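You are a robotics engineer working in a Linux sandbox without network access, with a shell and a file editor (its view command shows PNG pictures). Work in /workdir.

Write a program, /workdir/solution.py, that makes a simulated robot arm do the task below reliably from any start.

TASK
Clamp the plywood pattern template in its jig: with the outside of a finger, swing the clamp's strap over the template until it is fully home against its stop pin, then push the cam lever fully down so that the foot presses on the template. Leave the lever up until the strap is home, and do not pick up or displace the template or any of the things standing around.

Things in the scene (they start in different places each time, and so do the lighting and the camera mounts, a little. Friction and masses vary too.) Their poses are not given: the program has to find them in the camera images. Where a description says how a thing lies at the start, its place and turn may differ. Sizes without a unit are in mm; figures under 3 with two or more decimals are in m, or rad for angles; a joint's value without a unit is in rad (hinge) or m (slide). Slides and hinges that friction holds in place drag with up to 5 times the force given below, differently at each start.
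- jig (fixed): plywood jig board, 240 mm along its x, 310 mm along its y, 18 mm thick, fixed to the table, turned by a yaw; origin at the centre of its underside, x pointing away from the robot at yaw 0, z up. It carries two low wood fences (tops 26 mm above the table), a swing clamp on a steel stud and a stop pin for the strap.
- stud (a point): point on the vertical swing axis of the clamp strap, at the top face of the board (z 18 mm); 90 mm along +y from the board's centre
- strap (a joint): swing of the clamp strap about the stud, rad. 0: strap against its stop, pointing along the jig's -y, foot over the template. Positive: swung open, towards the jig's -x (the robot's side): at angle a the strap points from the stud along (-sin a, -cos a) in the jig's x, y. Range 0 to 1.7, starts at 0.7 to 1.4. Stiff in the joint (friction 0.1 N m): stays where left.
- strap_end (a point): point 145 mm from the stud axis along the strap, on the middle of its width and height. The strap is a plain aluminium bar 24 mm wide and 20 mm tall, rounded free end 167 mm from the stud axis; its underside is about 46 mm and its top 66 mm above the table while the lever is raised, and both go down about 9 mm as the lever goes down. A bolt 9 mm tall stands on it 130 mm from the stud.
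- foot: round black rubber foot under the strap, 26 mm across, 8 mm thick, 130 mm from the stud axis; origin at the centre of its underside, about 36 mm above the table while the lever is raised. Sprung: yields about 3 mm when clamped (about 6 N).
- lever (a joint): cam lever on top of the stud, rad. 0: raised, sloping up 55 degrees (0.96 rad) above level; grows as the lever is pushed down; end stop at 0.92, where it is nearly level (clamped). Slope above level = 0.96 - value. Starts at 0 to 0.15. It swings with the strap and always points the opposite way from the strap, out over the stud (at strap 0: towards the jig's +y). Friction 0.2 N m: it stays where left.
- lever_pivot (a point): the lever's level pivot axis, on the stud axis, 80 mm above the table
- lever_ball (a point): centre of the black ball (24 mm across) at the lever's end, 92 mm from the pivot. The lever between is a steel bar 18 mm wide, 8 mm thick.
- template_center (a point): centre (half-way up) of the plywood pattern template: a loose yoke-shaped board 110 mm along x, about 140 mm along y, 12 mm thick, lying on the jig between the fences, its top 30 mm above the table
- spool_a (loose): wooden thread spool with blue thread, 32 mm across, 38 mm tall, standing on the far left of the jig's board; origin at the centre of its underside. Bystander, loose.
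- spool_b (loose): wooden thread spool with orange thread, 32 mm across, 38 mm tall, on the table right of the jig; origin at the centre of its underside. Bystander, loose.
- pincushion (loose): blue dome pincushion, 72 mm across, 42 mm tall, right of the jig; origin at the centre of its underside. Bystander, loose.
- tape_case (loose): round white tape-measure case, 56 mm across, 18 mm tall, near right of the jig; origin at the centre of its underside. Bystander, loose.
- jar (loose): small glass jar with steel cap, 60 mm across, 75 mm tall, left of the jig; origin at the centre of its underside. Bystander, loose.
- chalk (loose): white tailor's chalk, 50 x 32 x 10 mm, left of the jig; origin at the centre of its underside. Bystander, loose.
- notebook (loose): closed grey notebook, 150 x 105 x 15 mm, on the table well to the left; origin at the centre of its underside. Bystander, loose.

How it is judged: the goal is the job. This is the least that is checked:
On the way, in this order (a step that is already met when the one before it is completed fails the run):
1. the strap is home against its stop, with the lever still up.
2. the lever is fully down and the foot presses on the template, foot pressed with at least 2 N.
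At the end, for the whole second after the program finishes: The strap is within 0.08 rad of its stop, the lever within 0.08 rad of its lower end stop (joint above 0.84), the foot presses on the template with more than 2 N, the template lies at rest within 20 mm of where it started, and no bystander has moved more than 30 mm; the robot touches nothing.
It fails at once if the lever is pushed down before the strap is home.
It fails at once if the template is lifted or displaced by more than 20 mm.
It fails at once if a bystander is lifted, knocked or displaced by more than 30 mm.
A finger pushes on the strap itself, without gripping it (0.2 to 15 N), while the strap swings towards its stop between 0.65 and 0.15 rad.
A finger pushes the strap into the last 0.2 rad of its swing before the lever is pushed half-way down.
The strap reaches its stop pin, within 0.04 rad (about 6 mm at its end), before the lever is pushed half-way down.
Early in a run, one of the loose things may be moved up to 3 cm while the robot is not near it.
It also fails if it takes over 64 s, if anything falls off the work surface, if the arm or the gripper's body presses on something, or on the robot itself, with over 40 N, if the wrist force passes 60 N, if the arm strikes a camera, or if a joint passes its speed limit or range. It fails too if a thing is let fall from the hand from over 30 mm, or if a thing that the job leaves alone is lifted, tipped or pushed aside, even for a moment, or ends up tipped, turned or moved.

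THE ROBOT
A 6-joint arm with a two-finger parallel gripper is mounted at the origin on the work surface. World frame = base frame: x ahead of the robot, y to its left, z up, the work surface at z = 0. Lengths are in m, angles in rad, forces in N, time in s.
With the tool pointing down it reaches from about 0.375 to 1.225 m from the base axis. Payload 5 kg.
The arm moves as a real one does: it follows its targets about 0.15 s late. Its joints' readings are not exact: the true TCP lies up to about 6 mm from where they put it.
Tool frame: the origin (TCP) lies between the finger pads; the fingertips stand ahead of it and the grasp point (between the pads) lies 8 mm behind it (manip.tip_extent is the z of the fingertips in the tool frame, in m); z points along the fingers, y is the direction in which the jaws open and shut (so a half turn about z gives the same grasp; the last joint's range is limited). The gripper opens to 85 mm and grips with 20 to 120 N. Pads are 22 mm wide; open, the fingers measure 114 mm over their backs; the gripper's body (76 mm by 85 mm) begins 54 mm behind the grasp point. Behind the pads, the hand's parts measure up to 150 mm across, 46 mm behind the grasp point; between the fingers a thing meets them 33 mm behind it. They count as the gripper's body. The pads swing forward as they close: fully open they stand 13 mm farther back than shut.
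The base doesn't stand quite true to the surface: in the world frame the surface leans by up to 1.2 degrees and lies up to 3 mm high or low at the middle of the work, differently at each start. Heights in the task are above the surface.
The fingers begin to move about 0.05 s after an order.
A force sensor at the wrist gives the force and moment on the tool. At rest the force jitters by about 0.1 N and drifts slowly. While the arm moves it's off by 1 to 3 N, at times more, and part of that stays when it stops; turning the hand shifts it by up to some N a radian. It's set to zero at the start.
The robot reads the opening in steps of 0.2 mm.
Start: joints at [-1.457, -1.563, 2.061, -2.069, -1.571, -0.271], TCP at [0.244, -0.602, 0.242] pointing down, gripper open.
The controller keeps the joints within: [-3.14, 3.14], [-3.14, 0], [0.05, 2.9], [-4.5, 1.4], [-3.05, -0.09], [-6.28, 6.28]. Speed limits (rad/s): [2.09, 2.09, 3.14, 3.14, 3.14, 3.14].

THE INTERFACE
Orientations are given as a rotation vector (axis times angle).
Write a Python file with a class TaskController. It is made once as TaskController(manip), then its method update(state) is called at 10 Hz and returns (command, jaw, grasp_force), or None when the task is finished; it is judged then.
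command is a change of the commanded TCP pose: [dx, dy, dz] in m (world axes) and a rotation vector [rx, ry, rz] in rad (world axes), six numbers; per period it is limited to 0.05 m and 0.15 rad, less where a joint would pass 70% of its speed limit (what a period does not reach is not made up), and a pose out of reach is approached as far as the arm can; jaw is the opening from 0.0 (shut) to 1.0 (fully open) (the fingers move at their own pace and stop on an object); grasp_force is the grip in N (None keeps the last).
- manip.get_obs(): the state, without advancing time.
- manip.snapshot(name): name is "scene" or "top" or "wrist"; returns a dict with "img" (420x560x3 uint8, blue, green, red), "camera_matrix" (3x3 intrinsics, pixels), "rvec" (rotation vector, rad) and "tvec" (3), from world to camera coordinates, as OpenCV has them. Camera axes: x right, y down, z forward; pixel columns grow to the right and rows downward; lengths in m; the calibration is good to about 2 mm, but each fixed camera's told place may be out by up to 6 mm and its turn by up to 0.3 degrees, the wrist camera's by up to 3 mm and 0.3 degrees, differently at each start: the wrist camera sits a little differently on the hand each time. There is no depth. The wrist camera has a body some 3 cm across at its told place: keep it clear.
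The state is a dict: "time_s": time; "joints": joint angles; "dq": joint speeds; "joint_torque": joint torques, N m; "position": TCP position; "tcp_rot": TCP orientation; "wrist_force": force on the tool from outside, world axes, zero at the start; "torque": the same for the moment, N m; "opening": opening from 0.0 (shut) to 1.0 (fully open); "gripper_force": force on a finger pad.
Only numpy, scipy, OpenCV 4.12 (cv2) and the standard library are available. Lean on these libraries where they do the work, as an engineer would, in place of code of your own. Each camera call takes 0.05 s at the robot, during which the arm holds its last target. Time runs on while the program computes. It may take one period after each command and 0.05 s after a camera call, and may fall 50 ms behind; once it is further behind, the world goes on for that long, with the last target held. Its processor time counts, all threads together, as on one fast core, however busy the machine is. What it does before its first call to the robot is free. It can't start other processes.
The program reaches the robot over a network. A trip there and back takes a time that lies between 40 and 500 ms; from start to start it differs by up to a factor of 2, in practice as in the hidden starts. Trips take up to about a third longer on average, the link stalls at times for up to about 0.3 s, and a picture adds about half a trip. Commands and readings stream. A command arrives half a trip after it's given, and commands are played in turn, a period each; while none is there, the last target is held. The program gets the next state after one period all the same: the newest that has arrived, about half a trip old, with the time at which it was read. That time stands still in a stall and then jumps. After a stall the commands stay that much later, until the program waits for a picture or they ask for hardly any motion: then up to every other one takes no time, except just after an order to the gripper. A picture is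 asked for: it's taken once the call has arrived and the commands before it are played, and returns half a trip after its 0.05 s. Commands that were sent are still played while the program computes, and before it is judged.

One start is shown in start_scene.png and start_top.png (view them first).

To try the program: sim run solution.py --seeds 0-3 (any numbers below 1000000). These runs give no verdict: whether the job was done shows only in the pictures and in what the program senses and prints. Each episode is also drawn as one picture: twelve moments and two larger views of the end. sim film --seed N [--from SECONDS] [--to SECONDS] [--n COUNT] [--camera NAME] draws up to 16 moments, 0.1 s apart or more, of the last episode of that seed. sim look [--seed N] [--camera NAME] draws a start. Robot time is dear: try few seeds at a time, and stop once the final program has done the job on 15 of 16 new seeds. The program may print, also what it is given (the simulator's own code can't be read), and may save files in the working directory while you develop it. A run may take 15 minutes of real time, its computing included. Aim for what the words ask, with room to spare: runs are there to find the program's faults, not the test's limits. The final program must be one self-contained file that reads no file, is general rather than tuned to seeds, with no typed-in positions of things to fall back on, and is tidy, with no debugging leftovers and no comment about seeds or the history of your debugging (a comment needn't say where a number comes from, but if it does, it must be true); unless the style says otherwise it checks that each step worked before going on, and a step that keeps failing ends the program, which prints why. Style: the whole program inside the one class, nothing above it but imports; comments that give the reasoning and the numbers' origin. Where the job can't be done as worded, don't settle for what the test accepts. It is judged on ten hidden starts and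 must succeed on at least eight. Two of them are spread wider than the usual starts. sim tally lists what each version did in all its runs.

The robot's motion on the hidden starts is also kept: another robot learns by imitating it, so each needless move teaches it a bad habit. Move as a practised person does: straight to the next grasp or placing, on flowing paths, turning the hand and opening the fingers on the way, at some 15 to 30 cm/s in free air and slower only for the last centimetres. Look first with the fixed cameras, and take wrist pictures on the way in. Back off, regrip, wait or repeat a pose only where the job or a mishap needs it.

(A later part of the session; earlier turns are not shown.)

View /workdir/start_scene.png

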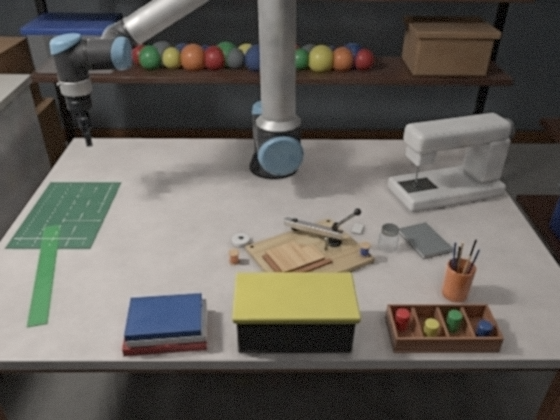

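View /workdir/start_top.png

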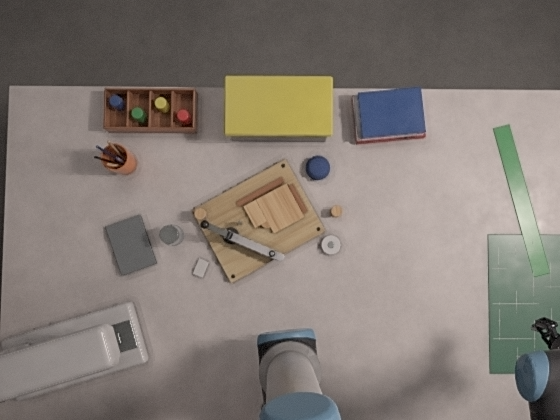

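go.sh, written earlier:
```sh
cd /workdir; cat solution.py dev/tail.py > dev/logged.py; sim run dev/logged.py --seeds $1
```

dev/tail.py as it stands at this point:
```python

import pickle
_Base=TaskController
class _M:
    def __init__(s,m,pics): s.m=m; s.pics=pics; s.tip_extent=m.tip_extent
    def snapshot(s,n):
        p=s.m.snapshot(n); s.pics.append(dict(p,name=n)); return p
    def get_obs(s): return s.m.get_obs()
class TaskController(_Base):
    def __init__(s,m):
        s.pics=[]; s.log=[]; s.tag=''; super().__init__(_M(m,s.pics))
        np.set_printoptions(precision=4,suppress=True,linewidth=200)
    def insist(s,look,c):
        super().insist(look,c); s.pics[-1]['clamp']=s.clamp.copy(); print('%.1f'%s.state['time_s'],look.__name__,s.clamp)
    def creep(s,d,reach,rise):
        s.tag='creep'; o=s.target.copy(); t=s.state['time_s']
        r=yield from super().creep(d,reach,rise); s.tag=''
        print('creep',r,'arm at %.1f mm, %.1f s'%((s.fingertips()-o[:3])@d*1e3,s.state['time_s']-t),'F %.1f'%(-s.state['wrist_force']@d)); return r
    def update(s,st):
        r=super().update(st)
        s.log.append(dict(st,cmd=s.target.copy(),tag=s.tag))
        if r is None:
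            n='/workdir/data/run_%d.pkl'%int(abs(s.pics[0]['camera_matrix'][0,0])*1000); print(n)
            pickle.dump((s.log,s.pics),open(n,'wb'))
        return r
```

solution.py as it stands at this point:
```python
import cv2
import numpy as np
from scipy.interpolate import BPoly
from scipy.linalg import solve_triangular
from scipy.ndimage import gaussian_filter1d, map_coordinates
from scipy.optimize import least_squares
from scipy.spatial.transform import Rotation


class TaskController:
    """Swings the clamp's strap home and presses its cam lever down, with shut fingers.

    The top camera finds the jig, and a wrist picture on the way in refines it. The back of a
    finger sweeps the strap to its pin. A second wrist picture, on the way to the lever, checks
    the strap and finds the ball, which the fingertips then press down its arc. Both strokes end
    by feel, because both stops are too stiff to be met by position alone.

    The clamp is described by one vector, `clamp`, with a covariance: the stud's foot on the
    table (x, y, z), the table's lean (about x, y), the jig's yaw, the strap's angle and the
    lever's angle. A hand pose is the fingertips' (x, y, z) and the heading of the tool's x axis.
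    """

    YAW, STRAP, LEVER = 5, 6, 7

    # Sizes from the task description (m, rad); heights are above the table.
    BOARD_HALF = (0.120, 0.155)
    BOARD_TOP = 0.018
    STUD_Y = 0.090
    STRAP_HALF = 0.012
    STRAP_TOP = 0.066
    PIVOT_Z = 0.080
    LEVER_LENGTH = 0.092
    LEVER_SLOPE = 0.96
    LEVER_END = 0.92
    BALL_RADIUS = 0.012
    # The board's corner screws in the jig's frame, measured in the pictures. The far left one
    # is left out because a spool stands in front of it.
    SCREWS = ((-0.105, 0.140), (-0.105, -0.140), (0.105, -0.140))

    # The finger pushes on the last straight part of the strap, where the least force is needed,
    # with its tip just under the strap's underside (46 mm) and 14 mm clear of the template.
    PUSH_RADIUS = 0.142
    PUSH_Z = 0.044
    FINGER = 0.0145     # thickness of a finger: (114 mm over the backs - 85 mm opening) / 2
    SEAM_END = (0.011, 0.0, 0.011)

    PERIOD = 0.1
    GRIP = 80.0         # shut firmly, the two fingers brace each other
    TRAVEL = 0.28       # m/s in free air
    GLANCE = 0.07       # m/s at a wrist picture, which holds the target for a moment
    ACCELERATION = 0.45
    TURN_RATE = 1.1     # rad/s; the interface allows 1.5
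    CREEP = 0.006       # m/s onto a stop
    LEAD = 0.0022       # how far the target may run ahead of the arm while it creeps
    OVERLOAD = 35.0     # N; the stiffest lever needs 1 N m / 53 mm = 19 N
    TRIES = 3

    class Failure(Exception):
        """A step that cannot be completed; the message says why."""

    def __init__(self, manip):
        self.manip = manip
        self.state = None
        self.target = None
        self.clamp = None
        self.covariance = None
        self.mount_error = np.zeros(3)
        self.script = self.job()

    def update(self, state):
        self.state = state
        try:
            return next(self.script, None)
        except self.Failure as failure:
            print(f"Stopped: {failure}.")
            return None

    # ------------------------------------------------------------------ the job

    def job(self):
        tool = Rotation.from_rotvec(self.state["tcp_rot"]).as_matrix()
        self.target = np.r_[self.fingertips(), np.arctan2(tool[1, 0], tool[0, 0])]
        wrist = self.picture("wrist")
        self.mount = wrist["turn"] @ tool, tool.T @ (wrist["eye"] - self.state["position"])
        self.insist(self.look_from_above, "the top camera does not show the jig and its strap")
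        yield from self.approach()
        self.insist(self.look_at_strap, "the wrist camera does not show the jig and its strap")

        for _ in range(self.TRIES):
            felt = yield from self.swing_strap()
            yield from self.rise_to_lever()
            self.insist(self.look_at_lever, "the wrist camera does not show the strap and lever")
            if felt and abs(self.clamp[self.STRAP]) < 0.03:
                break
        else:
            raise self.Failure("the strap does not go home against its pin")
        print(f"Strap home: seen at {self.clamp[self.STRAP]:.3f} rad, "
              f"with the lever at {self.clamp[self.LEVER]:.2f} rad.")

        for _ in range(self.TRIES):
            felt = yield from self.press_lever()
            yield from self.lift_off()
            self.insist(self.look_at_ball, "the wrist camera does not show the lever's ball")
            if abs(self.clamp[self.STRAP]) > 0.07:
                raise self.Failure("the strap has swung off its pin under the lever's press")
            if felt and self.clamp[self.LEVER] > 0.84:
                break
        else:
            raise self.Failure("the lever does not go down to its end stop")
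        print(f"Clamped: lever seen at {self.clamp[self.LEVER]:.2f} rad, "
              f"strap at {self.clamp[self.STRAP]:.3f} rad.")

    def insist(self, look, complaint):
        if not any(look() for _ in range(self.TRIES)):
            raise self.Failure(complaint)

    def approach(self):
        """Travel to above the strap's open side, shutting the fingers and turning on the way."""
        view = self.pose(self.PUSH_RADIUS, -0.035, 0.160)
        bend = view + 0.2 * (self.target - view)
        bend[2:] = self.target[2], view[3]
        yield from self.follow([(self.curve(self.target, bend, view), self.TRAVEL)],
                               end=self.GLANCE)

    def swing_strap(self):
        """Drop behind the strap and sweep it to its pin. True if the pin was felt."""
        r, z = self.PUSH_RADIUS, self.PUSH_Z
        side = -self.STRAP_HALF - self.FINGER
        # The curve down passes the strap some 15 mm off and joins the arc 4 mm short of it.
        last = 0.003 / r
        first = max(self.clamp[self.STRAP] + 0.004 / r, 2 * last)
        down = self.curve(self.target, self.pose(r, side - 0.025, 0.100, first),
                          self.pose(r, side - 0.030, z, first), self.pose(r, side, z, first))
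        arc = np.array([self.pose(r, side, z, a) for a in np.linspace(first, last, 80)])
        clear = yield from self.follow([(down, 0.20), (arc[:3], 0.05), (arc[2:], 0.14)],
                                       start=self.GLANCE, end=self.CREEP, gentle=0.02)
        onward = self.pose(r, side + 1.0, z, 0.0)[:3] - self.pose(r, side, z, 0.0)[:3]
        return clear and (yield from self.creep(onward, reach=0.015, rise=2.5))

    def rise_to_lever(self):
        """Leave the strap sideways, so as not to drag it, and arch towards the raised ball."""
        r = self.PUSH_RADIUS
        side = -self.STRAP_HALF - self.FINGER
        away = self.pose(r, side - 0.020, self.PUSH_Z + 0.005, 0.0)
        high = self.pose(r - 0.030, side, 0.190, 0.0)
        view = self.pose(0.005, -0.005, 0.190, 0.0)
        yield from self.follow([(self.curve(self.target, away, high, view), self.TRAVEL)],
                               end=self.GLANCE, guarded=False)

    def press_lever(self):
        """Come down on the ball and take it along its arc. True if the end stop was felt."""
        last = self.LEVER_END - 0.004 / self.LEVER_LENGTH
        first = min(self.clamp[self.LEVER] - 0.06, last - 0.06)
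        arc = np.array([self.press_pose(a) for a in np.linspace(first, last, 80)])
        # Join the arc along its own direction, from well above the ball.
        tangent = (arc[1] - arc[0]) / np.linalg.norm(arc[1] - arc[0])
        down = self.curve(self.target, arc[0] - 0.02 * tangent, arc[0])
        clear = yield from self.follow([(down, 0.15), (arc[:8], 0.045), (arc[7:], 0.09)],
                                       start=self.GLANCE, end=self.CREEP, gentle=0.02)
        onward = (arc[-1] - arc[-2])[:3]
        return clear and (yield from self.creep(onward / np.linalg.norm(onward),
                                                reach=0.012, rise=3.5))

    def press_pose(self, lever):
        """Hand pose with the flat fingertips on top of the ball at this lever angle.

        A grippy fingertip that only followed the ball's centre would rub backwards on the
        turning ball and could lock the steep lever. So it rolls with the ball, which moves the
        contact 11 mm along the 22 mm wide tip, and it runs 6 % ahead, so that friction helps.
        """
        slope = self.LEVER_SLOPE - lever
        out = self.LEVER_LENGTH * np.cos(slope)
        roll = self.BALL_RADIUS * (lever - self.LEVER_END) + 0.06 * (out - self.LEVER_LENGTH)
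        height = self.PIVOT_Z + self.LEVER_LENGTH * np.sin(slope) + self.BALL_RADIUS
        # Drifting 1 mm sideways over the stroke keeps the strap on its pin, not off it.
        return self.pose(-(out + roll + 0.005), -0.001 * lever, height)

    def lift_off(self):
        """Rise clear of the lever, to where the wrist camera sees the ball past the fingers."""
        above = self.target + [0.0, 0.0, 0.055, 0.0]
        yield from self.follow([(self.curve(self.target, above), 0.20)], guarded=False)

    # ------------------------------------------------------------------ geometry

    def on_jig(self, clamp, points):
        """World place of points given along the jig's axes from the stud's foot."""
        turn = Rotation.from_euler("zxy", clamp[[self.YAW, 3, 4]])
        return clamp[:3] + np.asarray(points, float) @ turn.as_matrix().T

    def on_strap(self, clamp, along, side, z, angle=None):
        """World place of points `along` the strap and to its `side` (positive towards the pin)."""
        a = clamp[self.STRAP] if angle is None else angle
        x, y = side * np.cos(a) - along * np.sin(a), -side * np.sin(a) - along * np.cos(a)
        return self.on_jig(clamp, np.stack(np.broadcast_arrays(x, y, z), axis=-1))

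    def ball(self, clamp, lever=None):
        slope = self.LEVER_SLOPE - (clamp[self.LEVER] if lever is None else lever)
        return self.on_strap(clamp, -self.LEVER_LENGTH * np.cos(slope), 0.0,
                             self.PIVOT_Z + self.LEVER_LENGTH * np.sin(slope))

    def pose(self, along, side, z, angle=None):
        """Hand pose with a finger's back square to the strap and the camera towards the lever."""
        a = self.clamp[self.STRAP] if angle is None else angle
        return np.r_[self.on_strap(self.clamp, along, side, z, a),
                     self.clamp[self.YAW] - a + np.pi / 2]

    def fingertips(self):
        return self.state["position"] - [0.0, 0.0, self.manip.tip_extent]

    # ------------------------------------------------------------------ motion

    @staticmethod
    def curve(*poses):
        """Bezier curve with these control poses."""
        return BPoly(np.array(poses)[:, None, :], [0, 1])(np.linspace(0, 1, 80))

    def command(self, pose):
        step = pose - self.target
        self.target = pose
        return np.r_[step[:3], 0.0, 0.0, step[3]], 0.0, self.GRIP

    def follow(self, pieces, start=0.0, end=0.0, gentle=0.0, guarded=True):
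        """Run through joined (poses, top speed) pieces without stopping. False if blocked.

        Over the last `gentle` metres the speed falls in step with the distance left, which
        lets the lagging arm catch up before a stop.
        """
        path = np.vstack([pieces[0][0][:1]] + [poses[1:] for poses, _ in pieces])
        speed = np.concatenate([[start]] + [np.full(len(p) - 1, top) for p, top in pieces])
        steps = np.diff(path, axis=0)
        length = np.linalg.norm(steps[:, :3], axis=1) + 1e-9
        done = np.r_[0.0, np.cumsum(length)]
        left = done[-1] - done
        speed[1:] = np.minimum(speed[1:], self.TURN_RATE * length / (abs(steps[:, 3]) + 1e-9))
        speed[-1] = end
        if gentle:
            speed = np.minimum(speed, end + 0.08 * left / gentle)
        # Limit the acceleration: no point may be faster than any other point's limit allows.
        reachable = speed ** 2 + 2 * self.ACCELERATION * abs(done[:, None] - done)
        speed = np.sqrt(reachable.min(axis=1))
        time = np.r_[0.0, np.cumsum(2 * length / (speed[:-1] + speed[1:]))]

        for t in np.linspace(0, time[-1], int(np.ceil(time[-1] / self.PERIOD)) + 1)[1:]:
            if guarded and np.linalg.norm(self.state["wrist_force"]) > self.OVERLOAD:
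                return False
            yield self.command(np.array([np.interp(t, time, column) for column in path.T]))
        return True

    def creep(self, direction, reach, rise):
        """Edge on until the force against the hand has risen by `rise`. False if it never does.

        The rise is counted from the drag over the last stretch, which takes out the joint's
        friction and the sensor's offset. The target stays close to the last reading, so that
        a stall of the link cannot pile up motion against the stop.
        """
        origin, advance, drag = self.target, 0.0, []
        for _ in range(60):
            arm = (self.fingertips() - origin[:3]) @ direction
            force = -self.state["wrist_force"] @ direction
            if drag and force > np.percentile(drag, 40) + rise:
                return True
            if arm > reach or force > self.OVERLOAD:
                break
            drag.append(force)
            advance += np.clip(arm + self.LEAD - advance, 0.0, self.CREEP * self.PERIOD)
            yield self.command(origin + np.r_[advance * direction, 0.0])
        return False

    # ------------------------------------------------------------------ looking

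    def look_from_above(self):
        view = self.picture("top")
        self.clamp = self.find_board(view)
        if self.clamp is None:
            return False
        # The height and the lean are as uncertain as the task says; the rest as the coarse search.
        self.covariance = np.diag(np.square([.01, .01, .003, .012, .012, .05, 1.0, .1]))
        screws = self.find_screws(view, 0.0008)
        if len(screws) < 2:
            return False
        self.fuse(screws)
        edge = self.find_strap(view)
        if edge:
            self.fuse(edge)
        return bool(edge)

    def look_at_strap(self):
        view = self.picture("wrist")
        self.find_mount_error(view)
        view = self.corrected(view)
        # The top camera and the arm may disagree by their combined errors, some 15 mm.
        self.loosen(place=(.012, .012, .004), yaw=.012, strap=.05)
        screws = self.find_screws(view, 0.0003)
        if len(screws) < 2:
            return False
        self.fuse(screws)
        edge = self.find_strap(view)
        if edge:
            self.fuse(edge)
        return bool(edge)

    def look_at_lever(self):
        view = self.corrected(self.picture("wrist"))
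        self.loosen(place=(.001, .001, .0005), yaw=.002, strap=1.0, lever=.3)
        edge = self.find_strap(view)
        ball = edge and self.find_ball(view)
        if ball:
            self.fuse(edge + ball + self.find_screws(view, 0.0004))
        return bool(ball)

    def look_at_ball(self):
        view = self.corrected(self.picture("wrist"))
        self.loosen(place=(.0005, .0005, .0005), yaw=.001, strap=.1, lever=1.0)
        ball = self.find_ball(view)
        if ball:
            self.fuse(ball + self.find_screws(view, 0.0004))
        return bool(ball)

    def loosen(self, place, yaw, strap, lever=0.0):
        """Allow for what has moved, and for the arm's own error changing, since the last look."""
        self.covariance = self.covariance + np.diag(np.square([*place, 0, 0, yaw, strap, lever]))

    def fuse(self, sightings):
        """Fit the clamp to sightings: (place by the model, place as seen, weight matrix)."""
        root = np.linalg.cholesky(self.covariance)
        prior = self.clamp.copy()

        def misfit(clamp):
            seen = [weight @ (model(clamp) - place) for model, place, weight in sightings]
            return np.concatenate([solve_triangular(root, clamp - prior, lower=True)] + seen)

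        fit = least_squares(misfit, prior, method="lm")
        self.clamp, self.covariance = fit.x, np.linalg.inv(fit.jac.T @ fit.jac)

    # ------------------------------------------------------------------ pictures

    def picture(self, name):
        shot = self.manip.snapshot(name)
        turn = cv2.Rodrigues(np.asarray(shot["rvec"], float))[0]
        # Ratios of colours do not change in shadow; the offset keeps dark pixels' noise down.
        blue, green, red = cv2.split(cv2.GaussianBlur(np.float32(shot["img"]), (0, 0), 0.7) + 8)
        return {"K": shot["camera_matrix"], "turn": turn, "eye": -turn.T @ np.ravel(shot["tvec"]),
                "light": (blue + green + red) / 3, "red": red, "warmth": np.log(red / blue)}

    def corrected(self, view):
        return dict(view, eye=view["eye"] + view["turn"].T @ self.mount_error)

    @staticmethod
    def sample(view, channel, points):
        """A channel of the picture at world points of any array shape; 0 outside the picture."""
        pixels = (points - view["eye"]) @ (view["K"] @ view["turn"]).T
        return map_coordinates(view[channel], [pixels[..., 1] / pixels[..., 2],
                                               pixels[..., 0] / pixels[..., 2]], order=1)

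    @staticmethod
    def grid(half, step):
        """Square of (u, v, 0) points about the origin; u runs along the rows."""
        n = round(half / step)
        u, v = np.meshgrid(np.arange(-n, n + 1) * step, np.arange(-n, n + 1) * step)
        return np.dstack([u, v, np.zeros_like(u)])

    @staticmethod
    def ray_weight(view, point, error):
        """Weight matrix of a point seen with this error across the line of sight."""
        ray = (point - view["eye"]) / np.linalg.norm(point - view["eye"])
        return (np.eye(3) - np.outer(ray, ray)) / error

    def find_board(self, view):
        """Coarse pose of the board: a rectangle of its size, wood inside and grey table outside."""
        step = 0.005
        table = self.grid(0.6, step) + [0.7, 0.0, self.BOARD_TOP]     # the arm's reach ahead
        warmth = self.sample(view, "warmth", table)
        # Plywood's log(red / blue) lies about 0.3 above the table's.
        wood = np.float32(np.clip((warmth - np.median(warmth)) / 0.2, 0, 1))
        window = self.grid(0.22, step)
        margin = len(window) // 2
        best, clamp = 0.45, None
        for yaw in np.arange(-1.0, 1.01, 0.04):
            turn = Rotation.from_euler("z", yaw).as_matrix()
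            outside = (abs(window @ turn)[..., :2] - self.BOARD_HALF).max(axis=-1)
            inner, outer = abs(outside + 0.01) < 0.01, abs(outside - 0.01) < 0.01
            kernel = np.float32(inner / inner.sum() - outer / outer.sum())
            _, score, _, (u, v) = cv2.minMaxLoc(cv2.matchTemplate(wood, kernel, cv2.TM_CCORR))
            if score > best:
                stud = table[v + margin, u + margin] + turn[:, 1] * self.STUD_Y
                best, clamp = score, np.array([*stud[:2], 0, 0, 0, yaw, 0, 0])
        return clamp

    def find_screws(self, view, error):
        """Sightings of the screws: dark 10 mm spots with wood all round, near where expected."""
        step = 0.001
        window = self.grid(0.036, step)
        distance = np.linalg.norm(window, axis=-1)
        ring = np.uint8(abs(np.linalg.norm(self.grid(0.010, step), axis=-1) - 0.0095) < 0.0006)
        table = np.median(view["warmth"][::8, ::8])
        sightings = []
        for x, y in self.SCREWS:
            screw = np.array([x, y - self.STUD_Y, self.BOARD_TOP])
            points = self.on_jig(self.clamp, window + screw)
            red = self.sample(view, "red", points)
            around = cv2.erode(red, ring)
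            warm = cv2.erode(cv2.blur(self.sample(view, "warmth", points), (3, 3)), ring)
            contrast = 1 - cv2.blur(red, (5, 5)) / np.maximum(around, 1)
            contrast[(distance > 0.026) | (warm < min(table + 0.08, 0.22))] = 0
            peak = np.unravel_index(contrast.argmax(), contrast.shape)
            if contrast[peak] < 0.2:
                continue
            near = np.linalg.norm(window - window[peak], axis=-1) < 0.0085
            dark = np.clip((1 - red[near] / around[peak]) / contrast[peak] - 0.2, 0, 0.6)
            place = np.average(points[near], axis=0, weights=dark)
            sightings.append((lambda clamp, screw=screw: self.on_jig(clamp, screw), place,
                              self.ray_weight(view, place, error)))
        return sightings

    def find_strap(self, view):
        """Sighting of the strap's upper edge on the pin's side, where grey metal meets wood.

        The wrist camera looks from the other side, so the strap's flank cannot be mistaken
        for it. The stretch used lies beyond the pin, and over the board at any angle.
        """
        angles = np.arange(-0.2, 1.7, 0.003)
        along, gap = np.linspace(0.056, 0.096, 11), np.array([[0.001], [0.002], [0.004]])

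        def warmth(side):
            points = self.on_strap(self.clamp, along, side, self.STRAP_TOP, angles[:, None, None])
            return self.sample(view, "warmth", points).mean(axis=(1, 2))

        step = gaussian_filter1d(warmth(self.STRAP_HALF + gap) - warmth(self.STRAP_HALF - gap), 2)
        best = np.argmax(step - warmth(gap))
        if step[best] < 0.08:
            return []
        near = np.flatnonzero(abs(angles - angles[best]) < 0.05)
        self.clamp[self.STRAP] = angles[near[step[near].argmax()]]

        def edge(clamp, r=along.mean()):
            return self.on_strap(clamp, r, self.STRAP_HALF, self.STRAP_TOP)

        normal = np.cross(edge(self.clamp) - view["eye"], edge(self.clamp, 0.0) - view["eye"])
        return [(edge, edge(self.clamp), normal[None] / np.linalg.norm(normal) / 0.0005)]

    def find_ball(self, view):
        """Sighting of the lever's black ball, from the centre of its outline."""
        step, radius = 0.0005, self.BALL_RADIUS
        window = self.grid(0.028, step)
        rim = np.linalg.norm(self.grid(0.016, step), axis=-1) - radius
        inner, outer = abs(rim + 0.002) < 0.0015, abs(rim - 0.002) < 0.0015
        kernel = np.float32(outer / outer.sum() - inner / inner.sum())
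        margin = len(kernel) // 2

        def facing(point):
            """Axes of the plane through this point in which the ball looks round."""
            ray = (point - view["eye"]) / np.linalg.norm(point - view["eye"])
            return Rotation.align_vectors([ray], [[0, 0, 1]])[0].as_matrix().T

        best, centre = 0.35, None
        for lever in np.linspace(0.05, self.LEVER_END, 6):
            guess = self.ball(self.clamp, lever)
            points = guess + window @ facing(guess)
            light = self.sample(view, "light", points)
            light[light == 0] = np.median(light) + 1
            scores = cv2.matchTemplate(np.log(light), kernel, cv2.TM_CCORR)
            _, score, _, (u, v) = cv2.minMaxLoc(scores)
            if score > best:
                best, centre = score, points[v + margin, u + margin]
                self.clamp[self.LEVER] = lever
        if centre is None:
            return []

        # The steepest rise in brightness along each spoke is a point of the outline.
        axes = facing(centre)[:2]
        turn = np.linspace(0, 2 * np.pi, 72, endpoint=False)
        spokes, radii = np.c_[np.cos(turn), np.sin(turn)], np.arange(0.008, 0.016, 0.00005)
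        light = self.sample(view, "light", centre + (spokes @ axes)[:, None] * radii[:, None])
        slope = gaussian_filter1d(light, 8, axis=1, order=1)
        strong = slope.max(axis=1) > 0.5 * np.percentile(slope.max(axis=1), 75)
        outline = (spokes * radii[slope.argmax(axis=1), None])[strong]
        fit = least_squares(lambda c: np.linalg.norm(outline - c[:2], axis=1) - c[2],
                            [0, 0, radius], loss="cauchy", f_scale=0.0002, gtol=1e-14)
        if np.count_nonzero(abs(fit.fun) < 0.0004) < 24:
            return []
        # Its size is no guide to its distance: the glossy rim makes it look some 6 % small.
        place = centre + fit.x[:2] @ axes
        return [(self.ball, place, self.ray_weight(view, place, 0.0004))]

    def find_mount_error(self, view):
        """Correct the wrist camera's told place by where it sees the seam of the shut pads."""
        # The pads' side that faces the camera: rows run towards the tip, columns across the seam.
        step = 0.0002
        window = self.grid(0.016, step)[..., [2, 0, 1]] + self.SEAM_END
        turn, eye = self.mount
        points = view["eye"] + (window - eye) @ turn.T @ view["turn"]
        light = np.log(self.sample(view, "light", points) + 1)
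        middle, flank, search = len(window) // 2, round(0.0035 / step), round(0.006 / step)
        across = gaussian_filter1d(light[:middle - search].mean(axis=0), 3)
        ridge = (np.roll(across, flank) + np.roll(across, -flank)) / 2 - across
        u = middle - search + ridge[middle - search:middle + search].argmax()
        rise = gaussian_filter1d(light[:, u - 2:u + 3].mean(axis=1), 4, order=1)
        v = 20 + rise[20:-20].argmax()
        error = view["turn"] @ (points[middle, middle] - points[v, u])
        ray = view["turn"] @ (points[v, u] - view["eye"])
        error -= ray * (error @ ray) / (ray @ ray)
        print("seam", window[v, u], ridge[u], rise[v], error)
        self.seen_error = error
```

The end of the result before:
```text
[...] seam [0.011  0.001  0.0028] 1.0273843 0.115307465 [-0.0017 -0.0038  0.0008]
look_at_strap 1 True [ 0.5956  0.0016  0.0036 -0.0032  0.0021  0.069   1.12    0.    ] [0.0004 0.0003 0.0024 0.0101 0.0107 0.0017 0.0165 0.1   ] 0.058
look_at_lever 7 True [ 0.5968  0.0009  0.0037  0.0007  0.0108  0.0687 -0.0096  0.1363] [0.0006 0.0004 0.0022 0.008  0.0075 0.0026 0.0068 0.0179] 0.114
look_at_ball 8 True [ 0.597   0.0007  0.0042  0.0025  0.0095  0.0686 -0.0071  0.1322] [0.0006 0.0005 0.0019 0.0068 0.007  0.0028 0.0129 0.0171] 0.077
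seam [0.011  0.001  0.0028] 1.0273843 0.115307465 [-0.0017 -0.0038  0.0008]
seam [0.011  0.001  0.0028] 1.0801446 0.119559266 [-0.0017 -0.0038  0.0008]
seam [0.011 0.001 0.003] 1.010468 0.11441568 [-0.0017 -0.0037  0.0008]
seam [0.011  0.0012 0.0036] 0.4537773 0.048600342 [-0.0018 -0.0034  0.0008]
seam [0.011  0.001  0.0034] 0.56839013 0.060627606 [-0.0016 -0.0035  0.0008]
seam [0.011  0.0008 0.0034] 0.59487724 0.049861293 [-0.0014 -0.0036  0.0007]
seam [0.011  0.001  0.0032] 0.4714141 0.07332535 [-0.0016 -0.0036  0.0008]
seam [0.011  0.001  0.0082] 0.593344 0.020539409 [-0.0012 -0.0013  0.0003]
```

```bash
cd /workdir; sed -i 's/FINGER = 0.0145 /FINGER = 0.013  /' solution.py; bash dev/go.sh 0-1
```

```text
seed 0: ran (14.09 s)
  peaks (forces smoothed over 0.04 s; joint_speed as a share of its limit): {'wrist_N': 13.33, 'joint_speed': 0.33}
  printed:
    0.0 look_from_above [ 0.5937 -0.0009  0.0006 -0.0019 -0.0001  0.055   1.12    0.    ]
    seam [0.011 0.001 0.003] 1.0677176 0.11137945 [-0.0017 -0.0037  0.0008]
    3.1 look_at_strap [ 0.5957  0.0015  0.004  -0.0031  0.0021  0.0686  1.12    0.    ]
    creep True arm at 3.3 mm, 1.2 s F 6.6
    8.5 look_at_lever [ 0.5968  0.0009  0.0041  0.0016  0.0112  0.0682 -0.0114  0.1358]
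    Strap home: seen at -0.011 rad, with the lever at 0.14 rad.
    creep True arm at 2.2 mm, 1.0 s F 7.1
    12.5 look_at_ball [0.5972 0.0007 0.0047 0.0038 0.0091 0.0678 0.002  0.9042]
    Clamped: lever seen at 0.90 rad, strap at 0.002 rad.
    /workdir/data/run_291228.pkl
seed 1: ran (15.76 s)
  peaks (forces smoothed over 0.04 s; joint_speed as a share of its limit): {'wrist_N': 14.35, 'joint_speed': 0.33}
  printed:
    0.0 look_from_above [ 0.5962  0.1008 -0.0012  0.0034  0.0009 -0.1748  0.715   0.    ]
    seam [ 0.011  -0.0018  0.0042] 0.77957535 0.07883547 [ 0.0013 -0.0032  0.0004]
    3.4 look_at_strap [ 0.6005  0.0958  0.0049  0.0003  0.0058 -0.1699  0.742   0.    ]
    creep True arm at 5.4 mm, 1.7 s F 6.6
    8.9 look_at_lever [ 0.6008  0.0948  0.0055  0.0049  0.006  -0.1702 -0.001   0.0942]
    Strap home: seen at -0.001 rad, with the lever at 0.09 rad.
    creep True arm at 9.0 mm, 2.3 s F 7.1
    14.1 look_at_ball [ 0.6005  0.0951  0.0041  0.0002  0.0099 -0.1696  0.0012  0.9374]
    Clamped: lever seen at 0.94 rad, strap at 0.001 rad.
    /workdir/data/run_291228.pkl
seed 0 drawn, picture: /workdir/pics/film_4_0.png
seed 1 drawn, picture: /workdir/pics/film_4_1.png
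2 run
```

```bash
cd /workdir; cat > dev/show.py <<'E'
import pickle,numpy as np,cv2,sys
np.set_printoptions(precision=1,suppress=True,linewidth=200)
log,pics=pickle.load(open(sys.argv[1],'rb'))
w=[p['img'] for p in pics if p['name']=='wrist'][1:]
cv2.imwrite('/tmp/a.png',np.hstack(w))
q=None
for l in log:
    v=0 if q is None or l['time_s']==q['time_s'] else np.linalg.norm(l['position']-q['position'])/(l['time_s']-q['time_s'])
    q=l
    print('%.2f'%l['time_s'],l['cmd'][:3]*1e3,l['position']*1e3-[0,0,11],'v%3.0f'%(v*1e3),l['wrist_force'],'%.1f'%(l['gripper_force']),l['tag'])
E
python3 dev/show.py data/run_291228.pkl
```

View /tmp/a.png

View /workdir/pics/film_4_1.png

```text
0.00 [ 245.8 -597.4  231.3] [ 244.  -602.5  231.3] v  0 [0. 0. 0.] 0.0 
0.45 [ 247.5 -592.2  231.3] [ 244.  -602.5  231.3] v  0 [ 0.  -0.   0.1] 0.0 
0.53 [ 250.5 -583.6  231.3] [ 244.  -602.4  231.3] v  1 [-0.4 -0.1  0. ] 0.0 
0.67 [ 255.3 -569.6  231.3] [ 245.1 -599.3  231.4] v 25 [-0.2  0.1 -0.6] 0.0 
0.77 [ 261.5 -551.6  231.2] [ 246.5 -595.1  231.3] v 44 [ 0.1  0.2 -0.4] 0.0 
0.86 [ 269.2 -529.1  230.9] [ 248.6 -589.   231.3] v 70 [-0.8 -0.5 -0.7] 0.0 
0.97 [ 277.9 -503.7  230.6] [ 252.6 -577.5  231.3] v113 [ 0.5 -0.4 -0.2] 0.0 
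1.06 [ 286.8 -477.8  230.2] [ 257.4 -563.8  231.3] v158 [-1.4 -1.2  0.6] 0.0 
1.15 [ 295.7 -451.9  229.6] [ 263.5 -546.4  231.3] v201 [-1.4 -1.2 -1.7] 0.0 
1.26 [ 304.6 -426.   228.8] [ 272.  -521.9  231.1] v239 [ 0.1  0.8 -0.3] 0.0 
1.37 [ 313.5 -400.2  228. ] [ 281.4 -495.   230.7] v263 [1.3 0.8 1.2] 0.0 
1.47 [ 322.4 -374.3  227. ] [ 290.2 -469.4  230.2] v271 [ 0.9  1.3 -1.2] 0.0 
1.53 [ 331.3 -348.4  225.8] [ 296.2 -452.2  229.8] v274 [-0.4  1.1  0.3] 0.0 
1.67 [ 340.1 -322.5  224.4] [ 308.1 -417.7  228.8] v274 [-1.5  1.9 -0.1] 0.0 
1.77 [ 349.  -296.7  222.8] [ 317.  -391.8  227.9] v274 [-1.   1.2  0.2] 0.0 
1.87 [ 357.9 -270.8  221. ] [ 325.9 -366.   226.8] v274 [0.  0.9 3.2] 0.0 
1.97 [ 366.8 -245.   219. ] [ 334.8 -340.1  225.5] v274 [0.1 2.2 0.5] 0.0 
2.05 [ 375.6 -219.2  216.6] [ 342.2 -318.5  224.3] v274 [0.1 0.8 0.3] 0.0 
2.17 [ 384.5 -193.4  214. ] [ 352.3 -289.1  222.4] v267 [ 1.3  1.8 -1.1] 0.0 
2.26 [ 393.3 -167.7  211. ] [ 359.7 -267.6  220.8] v249 [ 1.8  1.5 -0.1] 0.0 
2.36 [ 402.1 -142.   207.6] [ 368.3 -242.9  218.8] v263 [0.1 0.9 0.7] 0.0 
2.46 [ 411.  -116.4  203.7] [ 377.1 -217.4  216.4] v271 [ 0.1  0.6 -0.1] 0.0 
2.57 [419.7 -90.8 199.2] [ 386.7 -189.6  213.4] v273 [ 0.5  1.3 -1.1] 0.0 
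2.66 [428.5 -65.4 194. ] [ 394.8 -166.   210.6] v273 [0.6 1.1 1.8] 0.0 
2.76 [437.1 -40.1 188. ] [ 403.6 -140.4  207.1] v273 [-0.7  0.6  2.2] 0.0 
2.86 [445.3 -16.3 181.2] [ 412.4 -114.9  203.2] v273 [ 1.1  1.5 -0.7] 0.0 
2.96 [452.1   3.4 174.5] [421.1 -89.4 198.6] v273 [-1.5  0.4  0.1] 0.0 
3.07 [457.4  18.9 168.2] [430.6 -62.  192.9] v273 [-0.7  1.  -0.4] 0.0 
3.17 [461.4  30.4 162.8] [439.  -37.3 186.8] v267 [0.1 1.7 0.3] 0.0 
3.26 [464.   38.1 158.7] [445.9 -16.7 180.8] v246 [ 0.9  2.3 -0.7] 0.0 
3.36 [462.9  40.3 150.2] [452.3   2.5 174.3] v213 [-1.1  1.7 -0.3] 0.0 
3.70 [461.4  43.2 137.6] [463.3  36.4 159.5] v113 [ 0.1  1.4 -0.8] 0.0 
3.79 [459.8  46.4 120.8] [463.8  37.6 158.8] v 16 [0.4 1.4 0.4] 0.0 
3.91 [458.5  48.9 101.7] [463.5  39.3 153.5] v 48 [-0.7  1.1  0.6] 0.0 
3.98 [458.4  49.6  82.5] [462.8  40.8 147.4] v 95 [-0.9  1.4 -0.6] 0.0 
4.10 [460.2  47.4  64.8] [461.3  44.2 130.8] v136 [-0.3  1.4  0.4] 0.0 
4.20 [464.6  41.4  53.4] [459.9  46.9 114. ] v171 [-0.3  0.8  0.2] 0.0 
4.30 [469.8  34.4  49.8] [459.3  48.5  96.3] v178 [ 0.9  1.5 -0.1] 0.0 
4.40 [472.7  29.5  49.6] [459.8  48.   78.5] v178 [-0.4  2.   0.7] 0.0 
4.50 [476.2  23.2  49.6] [462.2  44.7  63.8] v152 [-0.1  2.  -0.3] 0.0 
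4.61 [482.3  13.6  49.6] [466.4  38.7  54.4] v110 [ 0.7  0.9 -0.1] 0.0 
4.70 [490.5   2.8  49.5] [469.9  33.6  51.2] v 77 [ 0.6  0.5 -1. ] 0.0 
4.81 [499.7  -7.1  49.5] [473.8  27.4  50.1] v 68 [-0.   1.6  0.4] 0.0 
4.90 [509.7 -16.1  49.4] [477.4  21.2  49.6] v 78 [-3.3  3.2  1.3] 1.4 
5.01 [520.5 -24.   49.3] [484.1  11.4  49.4] v109 [-4.   1.9  1.3] 1.4 
5.11 [529.7 -29.7  49.3] [492.2   1.6  49.4] v127 [-3.7  1.7  0.2] 1.4 
5.20 [536.2 -33.2  49.3] [500.5  -7.2  49.3] v132 [-4.1  1.4  0.1] 1.4 
5.31 [540.8 -35.3  49.2] [511.4 -16.7  49.3] v134 [-4.1  0.8 -0.6] 1.4 
5.41 [543.9 -36.7  49.2] [521.2 -24.   49.2] v122 [-3.9  0.1 -2.1] 1.4 
5.50 [546.  -37.6  49.2] [529.  -29.   49.1] v100 [-3.2 -0.1 -1. ] 1.3 
5.61 [547.5 -38.2  49.2] [535.8 -32.8  49.1] v 73 [-3.1  1.  -1.4] 1.3 
5.71 [548.4 -38.6  49.2] [540.3 -35.1  49. ] v 50 [-3.5  0.  -1.9] 1.3 
5.80 [549.2 -38.9  49.2] [543.2 -36.5  49. ] v 35 [-2.9  0.4 -1.2] 1.3 
5.89 [549.2 -38.9  49.2] [545.2 -37.3  49. ] v 24 [-3.4  0.5 -1.3] 1.3 creep
5.98 [549.2 -38.9  49.2] [546.7 -38.   49. ] v 18 [-4.1  0.1 -1.1] 1.3 creep
6.11 [549.8 -39.   49.2] [548.1 -38.5  49. ] v 12 [-3.2  0.7 -1.1] 1.3 creep
6.21 [550.4 -39.1  49.2] [548.6 -38.7  49. ] v  6 [-3.4  0.5 -0.9] 1.2 creep
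6.30 [551.  -39.2  49.2] [548.8 -38.8  49. ] v  2 [-3.5  0.5 -1.1] 1.3 creep
6.40 [551.2 -39.2  49.2] [549.1 -38.8  49. ] v  3 [-3.7  0.5 -0.8] 1.3 creep
6.51 [551.8 -39.3  49.2] [549.6 -38.9  48.9] v  5 [-3.1  0.2 -0.9] 1.3 creep
6.61 [552.3 -39.4  49.2] [550.1 -39.   48.9] v  6 [-3.1  0.5 -1.1] 1.3 creep
6.71 [552.8 -39.5  49.2] [550.6 -39.1  49. ] v  5 [-3.5  0.1 -0.4] 1.3 creep
6.81 [553.2 -39.5  49.2] [551.  -39.2  48.9] v  4 [-3.1  0.5 -0.9] 1.3 creep
6.91 [553.7 -39.6  49.1] [551.5 -39.3  49. ] v  5 [-3.4  0.2 -0.8] 1.3 creep
7.01 [554.2 -39.7  49.1] [552.1 -39.4  49. ] v  5 [-3.2 -0.1 -0.5] 1.3 creep
7.08 [554.5 -39.8  49.1] [552.4 -39.4  49. ] v  5 [-3.2 -0.1 -0.3] 1.4 creep
7.17 [555.  -39.9  49.1] [552.8 -39.5  49. ] v  4 [-3.6 -0.1 -0.5] 1.4 creep
7.30 [555.6 -40.   49.1] [553.4 -39.6  49. ] v  5 [-3.6 -0.5 -0.6] 1.4 creep
7.41 [556.1 -40.   49.1] [553.9 -39.7  49. ] v  4 [-3.6 -0.6 -0.2] 1.4 creep
7.51 [556.4 -40.1  49.1] [554.2 -39.8  48.9] v  4 [-5.4 -0.6  0.3] 2.1 creep
7.58 [554.4 -39.7  50. ] [554.5 -39.9  48.9] v  4 [-6.9 -0.9  0.8] 2.9 
7.70 [550.5 -38.2  54.8] [554.9 -39.9  48.7] v  4 [-9.1 -1.5  1.9] 4.1 
7.80 [547.8 -35.2  65. ] [555.2 -40.   48.7] v  3 [-10.8  -1.7   2.9] 5.0 
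7.90 [547.1 -30.6  79.5] [554.7 -39.9  49. ] v  6 [-7.3 -1.3 -0.2] 3.3 
8.01 [548.4 -23.6  97.9] [552.8 -39.1  51.8] v 32 [-0.4  1.4 -0.2] 0.0 
8.10 [551.9 -13.6 119.4] [550.3 -37.4  57.4] v 70 [-1.   1.1 -0.4] 0.0 
8.20 [557.8   0.2 142.3] [548.3 -34.2  67.8] v110 [-0.6  2.1 -1.4] 0.0 
8.31 [565.3  17.1 162.7] [548.1 -28.7  83.7] v156 [-1.6  1.7 -0.4] 0.0 
8.41 [573.7  36.4 178.6] [550.1 -21.1 102.2] v201 [0.3 0.3 0.2] 0.0 
8.47 [581.4  54.8 188.1] [552.6 -14.2 116.1] v235 [ 0.   1.1 -1.7] 0.0 
8.61 [587.8  70.7 192.9] [560.3   3.7 144.7] v260 [-0.7  2.  -0.8] 0.0 
8.71 [592.6  83.1 194.6] [567.8  20.7 163.6] v265 [-0.3  0.8  0.2] 0.0 
8.79 [595.8  91.7 195. ] [574.3  35.8 175.9] v247 [0.4 0.9 0.2] 0.0 
8.91 [598.5  99.7 191.6] [582.6  56.2 187.1] v212 [-1.4  1.2 -0.6] 0.0 
9.22 [602.4 111.4 186.4] [595.   89.4 194.8] v114 [0.4 1.9 0.2] 0.0 
9.36 [606.1 124.3 180.3] [595.9  91.8 194.7] v 19 [-0.8  0.3  0.3] 0.0 
9.46 [608.6 134.5 174.8] [597.6  96.6 192.9] v 55 [-0.8  1.1 -0.1] 0.0 
9.56 [609.7 140.9 171.1] [600.6 105.6 189. ] v102 [-0.1  1.4  0.7] 0.0 
9.64 [610.3 144.7 168.6] [603.5 115.  184.6] v129 [-0.5  0.9 -0.2] 0.0 
9.75 [610.9 148.4 166. ] [606.7 126.9 178.7] v126 [-0.3  1.8  0.6] 0.0 
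9.85 [611.8 154.5 161.3] [608.6 135.4 174.1] v 98 [-0.2  1.4  0.2] 0.0 
9.96 [612.8 161.  155.3] [609.8 141.6 170.4] v 68 [-0.5  1.2 -0.5] 0.0 
10.03 [613.7 167.  148.9] [610.3 145.  168.3] v 54 [-0.1  0.9  0.1] 0.0 
10.15 [614.5 172.5 141.9] [611.4 150.8 164.1] v 62 [-0.5  0.2  3. ] 0.9 
10.25 [615.2 177.4 134.6] [612.4 156.8 159.2] v 78 [-0.6  1.4  3.5] 1.4 
10.36 [615.8 181.7 126.8] [613.4 163.4 152.8] v 86 [0.2 2.3 4. ] 1.8 
10.44 [616.2 184.8 119.7] [614.2 168.3 147.4] v 88 [-0.4  3.2  5. ] 2.0 
10.56 [616.4 186.6 114.7] [615.1 174.4 139.4] v 87 [-0.   3.7  3.6] 2.1 
10.66 [616.5 187.7 111.2] [615.7 178.8 132.2] v 85 [0.  3.4 3.5] 1.7 
10.74 [616.6 188.4 108.9] [616.1 181.9 126.1] v 82 [0.7 3.6 2.7] 1.5 
10.86 [616.6 188.8 107.3] [616.5 185.1 118.9] v 68 [0.5 3.4 2.8] 1.3 
10.95 [616.7 189.  106.3] [616.6 186.7 114.7] v 49 [1.  3.3 2.9] 1.3 
11.06 [616.7 189.2 105.5] [616.8 187.8 111.2] v 34 [0.3 2.9 2.6] 1.3 
11.16 [616.7 189.2 105.5] [616.9 188.5 109. ] v 23 [0.9 2.7 2.2] 1.3 creep
11.25 [616.7 189.2 105.4] [616.9 188.8 107.6] v 16 [0.8 2.6 2.5] 1.2 creep
11.36 [616.7 189.3 104.8] [616.9 189.1 106.5] v 11 [1.  2.9 2.5] 1.3 creep
11.44 [616.7 189.5 104.3] [616.9 189.2 106. ] v  5 [0.7 2.1 2.3] 1.2 creep
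11.54 [616.7 189.6 103.7] [616.9 189.3 105.8] v  2 [0.6 2.4 2.6] 1.2 creep
11.66 [616.7 189.7 103.3] [617.  189.4 105.5] v  3 [0.6 2.3 2.6] 1.2 creep
11.76 [616.7 189.8 102.8] [617.  189.5 104.9] v  5 [0.8 2.6 2.4] 1.2 creep
11.86 [616.7 189.9 102.2] [617.  189.6 104.4] v  6 [0.4 2.5 2.6] 1.2 creep
11.95 [616.8 190.  101.7] [617.  189.7 103.9] v  5 [0.7 2.4 2.6] 1.2 creep
12.06 [616.8 190.2 101.2] [617.  189.8 103.4] v  5 [0.7 2.6 2.6] 1.2 creep
12.13 [616.8 190.3 100.9] [617.  189.9 103. ] v  5 [0.7 2.6 2.5] 1.2 creep
12.25 [616.8 190.4 100.3] [617.1 190.  102.5] v  5 [0.7 2.9 2.6] 1.2 creep
12.35 [616.8 190.5  99.8] [617.  190.2 102. ] v  5 [0.8 2.5 2.6] 1.2 creep
12.46 [616.8 190.6  99.3] [617.1 190.3 101.5] v  5 [0.5 2.6 2.9] 1.2 creep
12.55 [616.8 190.7  98.8] [617.1 190.4 101. ] v  5 [0.7 2.7 3.1] 1.2 creep
12.66 [616.8 190.8  98.3] [617.1 190.5 100.5] v  5 [0.4 2.7 3. ] 1.2 creep
12.74 [616.8 190.9  97.8] [617.1 190.6 100. ] v  5 [0.3 2.4 3.1] 1.2 creep
12.85 [616.9 191.1  97.3] [617.1 190.7  99.5] v  5 [0.7 2.6 2.7] 1.2 creep
12.96 [616.9 191.2  96.8] [617.1 190.8  99. ] v  5 [0.8 2.4 2.7] 1.2 creep
13.03 [616.9 191.3  96.4] [617.1 190.9  98.6] v  5 [0.6 2.1 2.8] 1.2 creep
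13.14 [616.9 191.4  95.9] [617.1 191.   98.1] v  5 [0.6 2.1 2.7] 1.2 creep
13.25 [616.9 191.5  95.3] [617.1 191.1  97.5] v  5 [0.8 2.  2.6] 1.2 creep
13.36 [616.9 191.6  94.9] [617.2 191.2  97.1] v  4 [0.3 1.6 5.1] 2.4 creep
13.43 [616.9 191.6  97.2] [617.3 191.3  96.8] v  4 [-0.7  1.4  7.6] 3.7 
13.56 [616.9 191.6 103.9] [617.5 191.4  96.4] v  4 [-2.2  0.8 12.3] 6.0 
13.65 [616.9 191.6 115.1] [617.6 191.5  96.2] v  3 [-3.2  0.3 14.7] 7.5 
13.76 [616.9 191.6 129.7] [617.4 191.5  96.9] v  7 [-1.1 -1.1  5.3] 2.8 
13.86 [616.9 191.6 140.9] [616.9 191.6 100.2] v 34 [-0.2  1.5 -1.7] 0.0 
13.95 [616.9 191.6 147.6] [616.8 191.6 107.2] v 76 [-0.8  1.7 -0.9] 0.0 
14.06 [616.9 191.6 149.9] [616.9 191.6 119.6] v115 [-0.2  1.  -0. ] 0.0 
14.14 [616.9 191.6 149.9] [617.1 191.6 129.9] v123 [-0.1  1.5  0.6] 0.0
```

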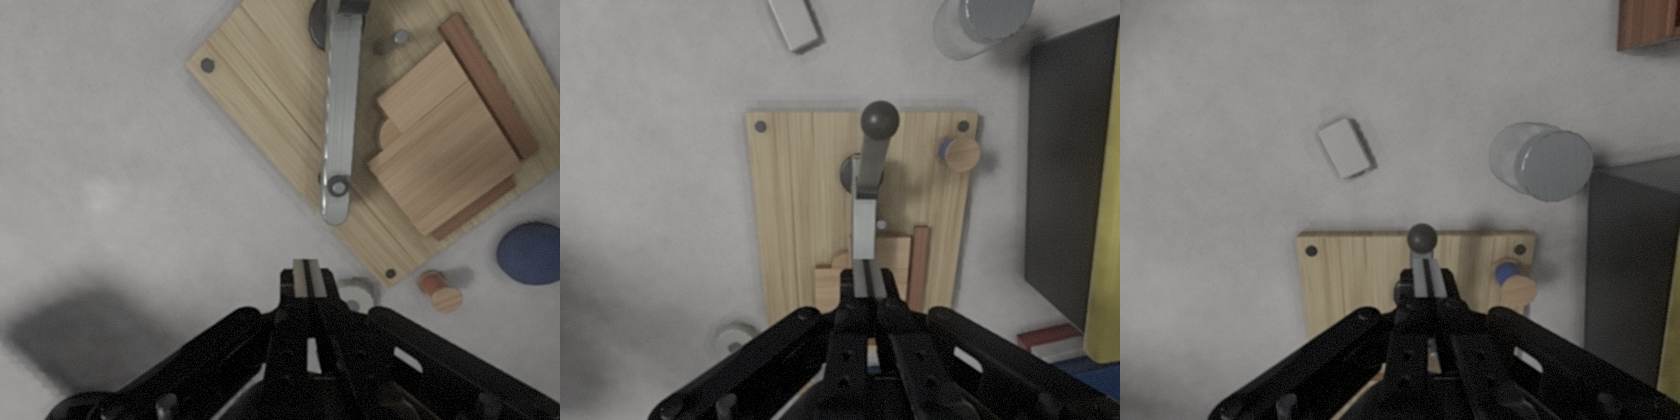

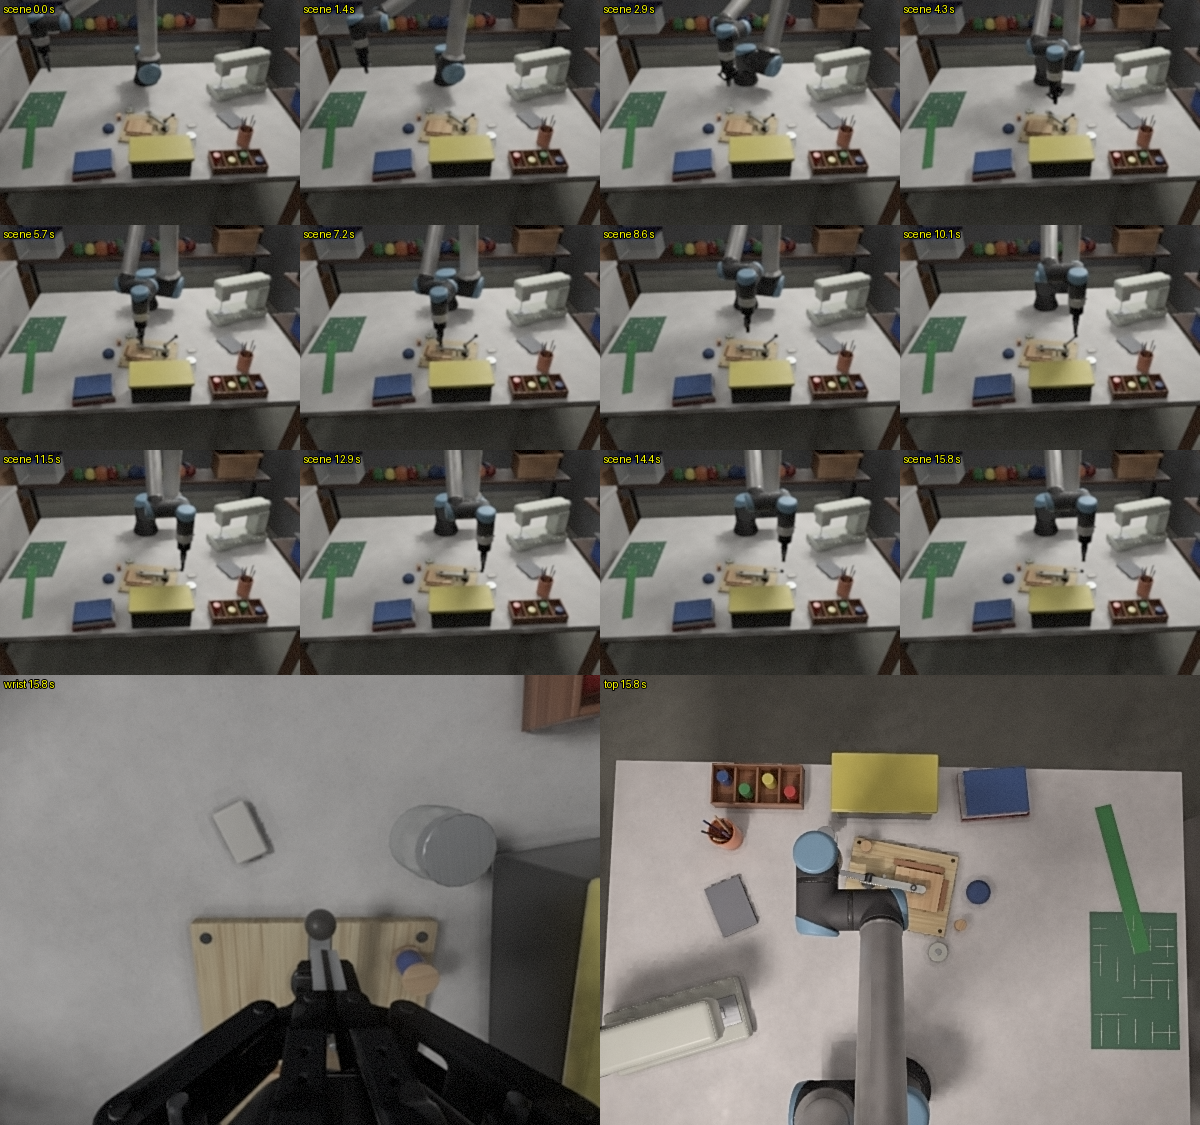

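```bash
cd /workdir; mv data/run_291228.pkl data/s1.pkl; sed -i "s/int(abs(s.pics\[0\]\['camera_matrix'\]\[0,0\])\*1000)/int(abs(s.pics[1]['tvec'][1])*1e6)/" dev/tail.py
cat > dev/off2.py <<'E'
import sys,pickle,numpy as np,time
from scipy.spatial.transform import Rotation
sys.path.insert(0,'/workdir')
from solution import TaskController as T
np.set_printoptions(precision=4,suppress=True,linewidth=200)
log,pics=pickle.load(open('data/s1.pkl','rb'))
class M:
    tip_extent=.011
    def snapshot(s,n): return s.p
for extra in (0,1):
    m=M(); c=T(m)
    if extra: c.SCREWS=c.SCREWS+((.105,.14),)
    m.p=pics[0]; wrist=c.picture('w'); tool=Rotation.from_rotvec(log[0]['tcp_rot']).as_matrix()
    c.mount = wrist["turn"] @ tool, tool.T @ (wrist["eye"] - log[0]["position"]); print(c.mount,wrist['K'])
    def do(f,i):
        m.p=pics[i]; t=time.process_time(); r=f(); print(f.__name__,i,r,c.clamp,np.sqrt(np.diag(c.covariance)),'%.3f'%(time.process_time()-t))
        v=c.picture('w'); print([ (np.linalg.norm(w@(mo(c.clamp)-p)).round(2)) for mo,p,w in c.find_screws(v,.001)])
    do(c.look_from_above,1); do(c.look_at_strap,2)
    do(c.look_at_lever,3); do(c.look_at_ball,4)
E
python3 dev/off2.py
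```

```text
(array([[-0.0001,  1.    , -0.    ],
       [-0.9458, -0.0001, -0.3247],
       [-0.3247,  0.    ,  0.9458]]), array([ 0.0841, -0.0139, -0.1314])) [[291.229    0.     282.1622]
 [  0.     291.229  211.2697]
 [  0.       0.       1.    ]]
look_from_above 1 True [ 0.5962  0.1008 -0.0012  0.0034  0.0009 -0.1748  0.715   0.    ] [0.0006 0.0005 0.0025 0.0112 0.0115 0.0028 0.0129 0.1   ] 0.209
[np.float64(0.36), np.float64(0.06), np.float64(0.43)]
seam [ 0.011  -0.0018  0.0042] 0.77957535 0.07883547 [ 0.0013 -0.0032  0.0004]
look_at_strap 2 True [ 0.6005  0.0958  0.0049  0.0003  0.0058 -0.1699  0.742   0.    ] [0.0003 0.0006 0.0021 0.0108 0.011  0.0017 0.0161 0.1   ] 0.063
[np.float64(0.02), np.float64(0.03)]
look_at_lever 3 True [ 0.6008  0.0948  0.0055  0.0049  0.006  -0.1702 -0.001   0.0942] [0.0006 0.0004 0.0019 0.0073 0.0076 0.0026 0.0069 0.0187] 0.107
[np.float64(0.14)]
look_at_ball 4 True [ 0.6005  0.0951  0.0041  0.0002  0.0099 -0.1696  0.0012  0.9374] [0.0006 0.0005 0.0014 0.0055 0.0065 0.0027 0.0068 0.0242] 0.076
[np.float64(0.16)]
(array([[-0.0001,  1.    , -0.    ],
       [-0.9458, -0.0001, -0.3247],
       [-0.3247,  0.    ,  0.9458]]), array([ 0.0841, -0.0139, -0.1314])) [[291.229    0.     282.1622]
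 [  0.     291.229  211.2697]
 [  0.       0.       1.    ]]
look_from_above 1 True [ 0.5961  0.1006 -0.0019  0.0028  0.0026 -0.1749  0.715   0.    ] [0.0005 0.0004 0.0024 0.011  0.0113 0.0024 0.0121 0.1   ] 0.197
[np.float64(0.29), np.float64(0.09), np.float64(0.46), np.float64(0.48)]
seam [ 0.011  -0.0018  0.0042] 0.77957535 0.07883547 [ 0.0013 -0.0032  0.0004]
look_at_strap 2 True [ 0.6004  0.0959  0.0045 -0.0004  0.0081 -0.1699  0.742   0.    ] [0.0003 0.0006 0.002  0.0106 0.0106 0.0017 0.0158 0.1   ] 0.063
[np.float64(0.03), np.float64(0.04)]
look_at_lever 3 True [ 0.6002  0.0947  0.0037  0.0005  0.0135 -0.1702 -0.0054  0.0844] [0.0003 0.0003 0.0007 0.0052 0.0032 0.0018 0.0059 0.0117] 0.121
[np.float64(0.15), np.float64(0.15)]
look_at_ball 4 True [ 0.6004  0.095   0.0035 -0.0004  0.0135 -0.17   -0.0008  0.9301] [0.0003 0.0004 0.0005 0.0046 0.0029 0.0019 0.0063 0.0148] 0.083
[np.float64(0.08), np.float64(0.18)]
```

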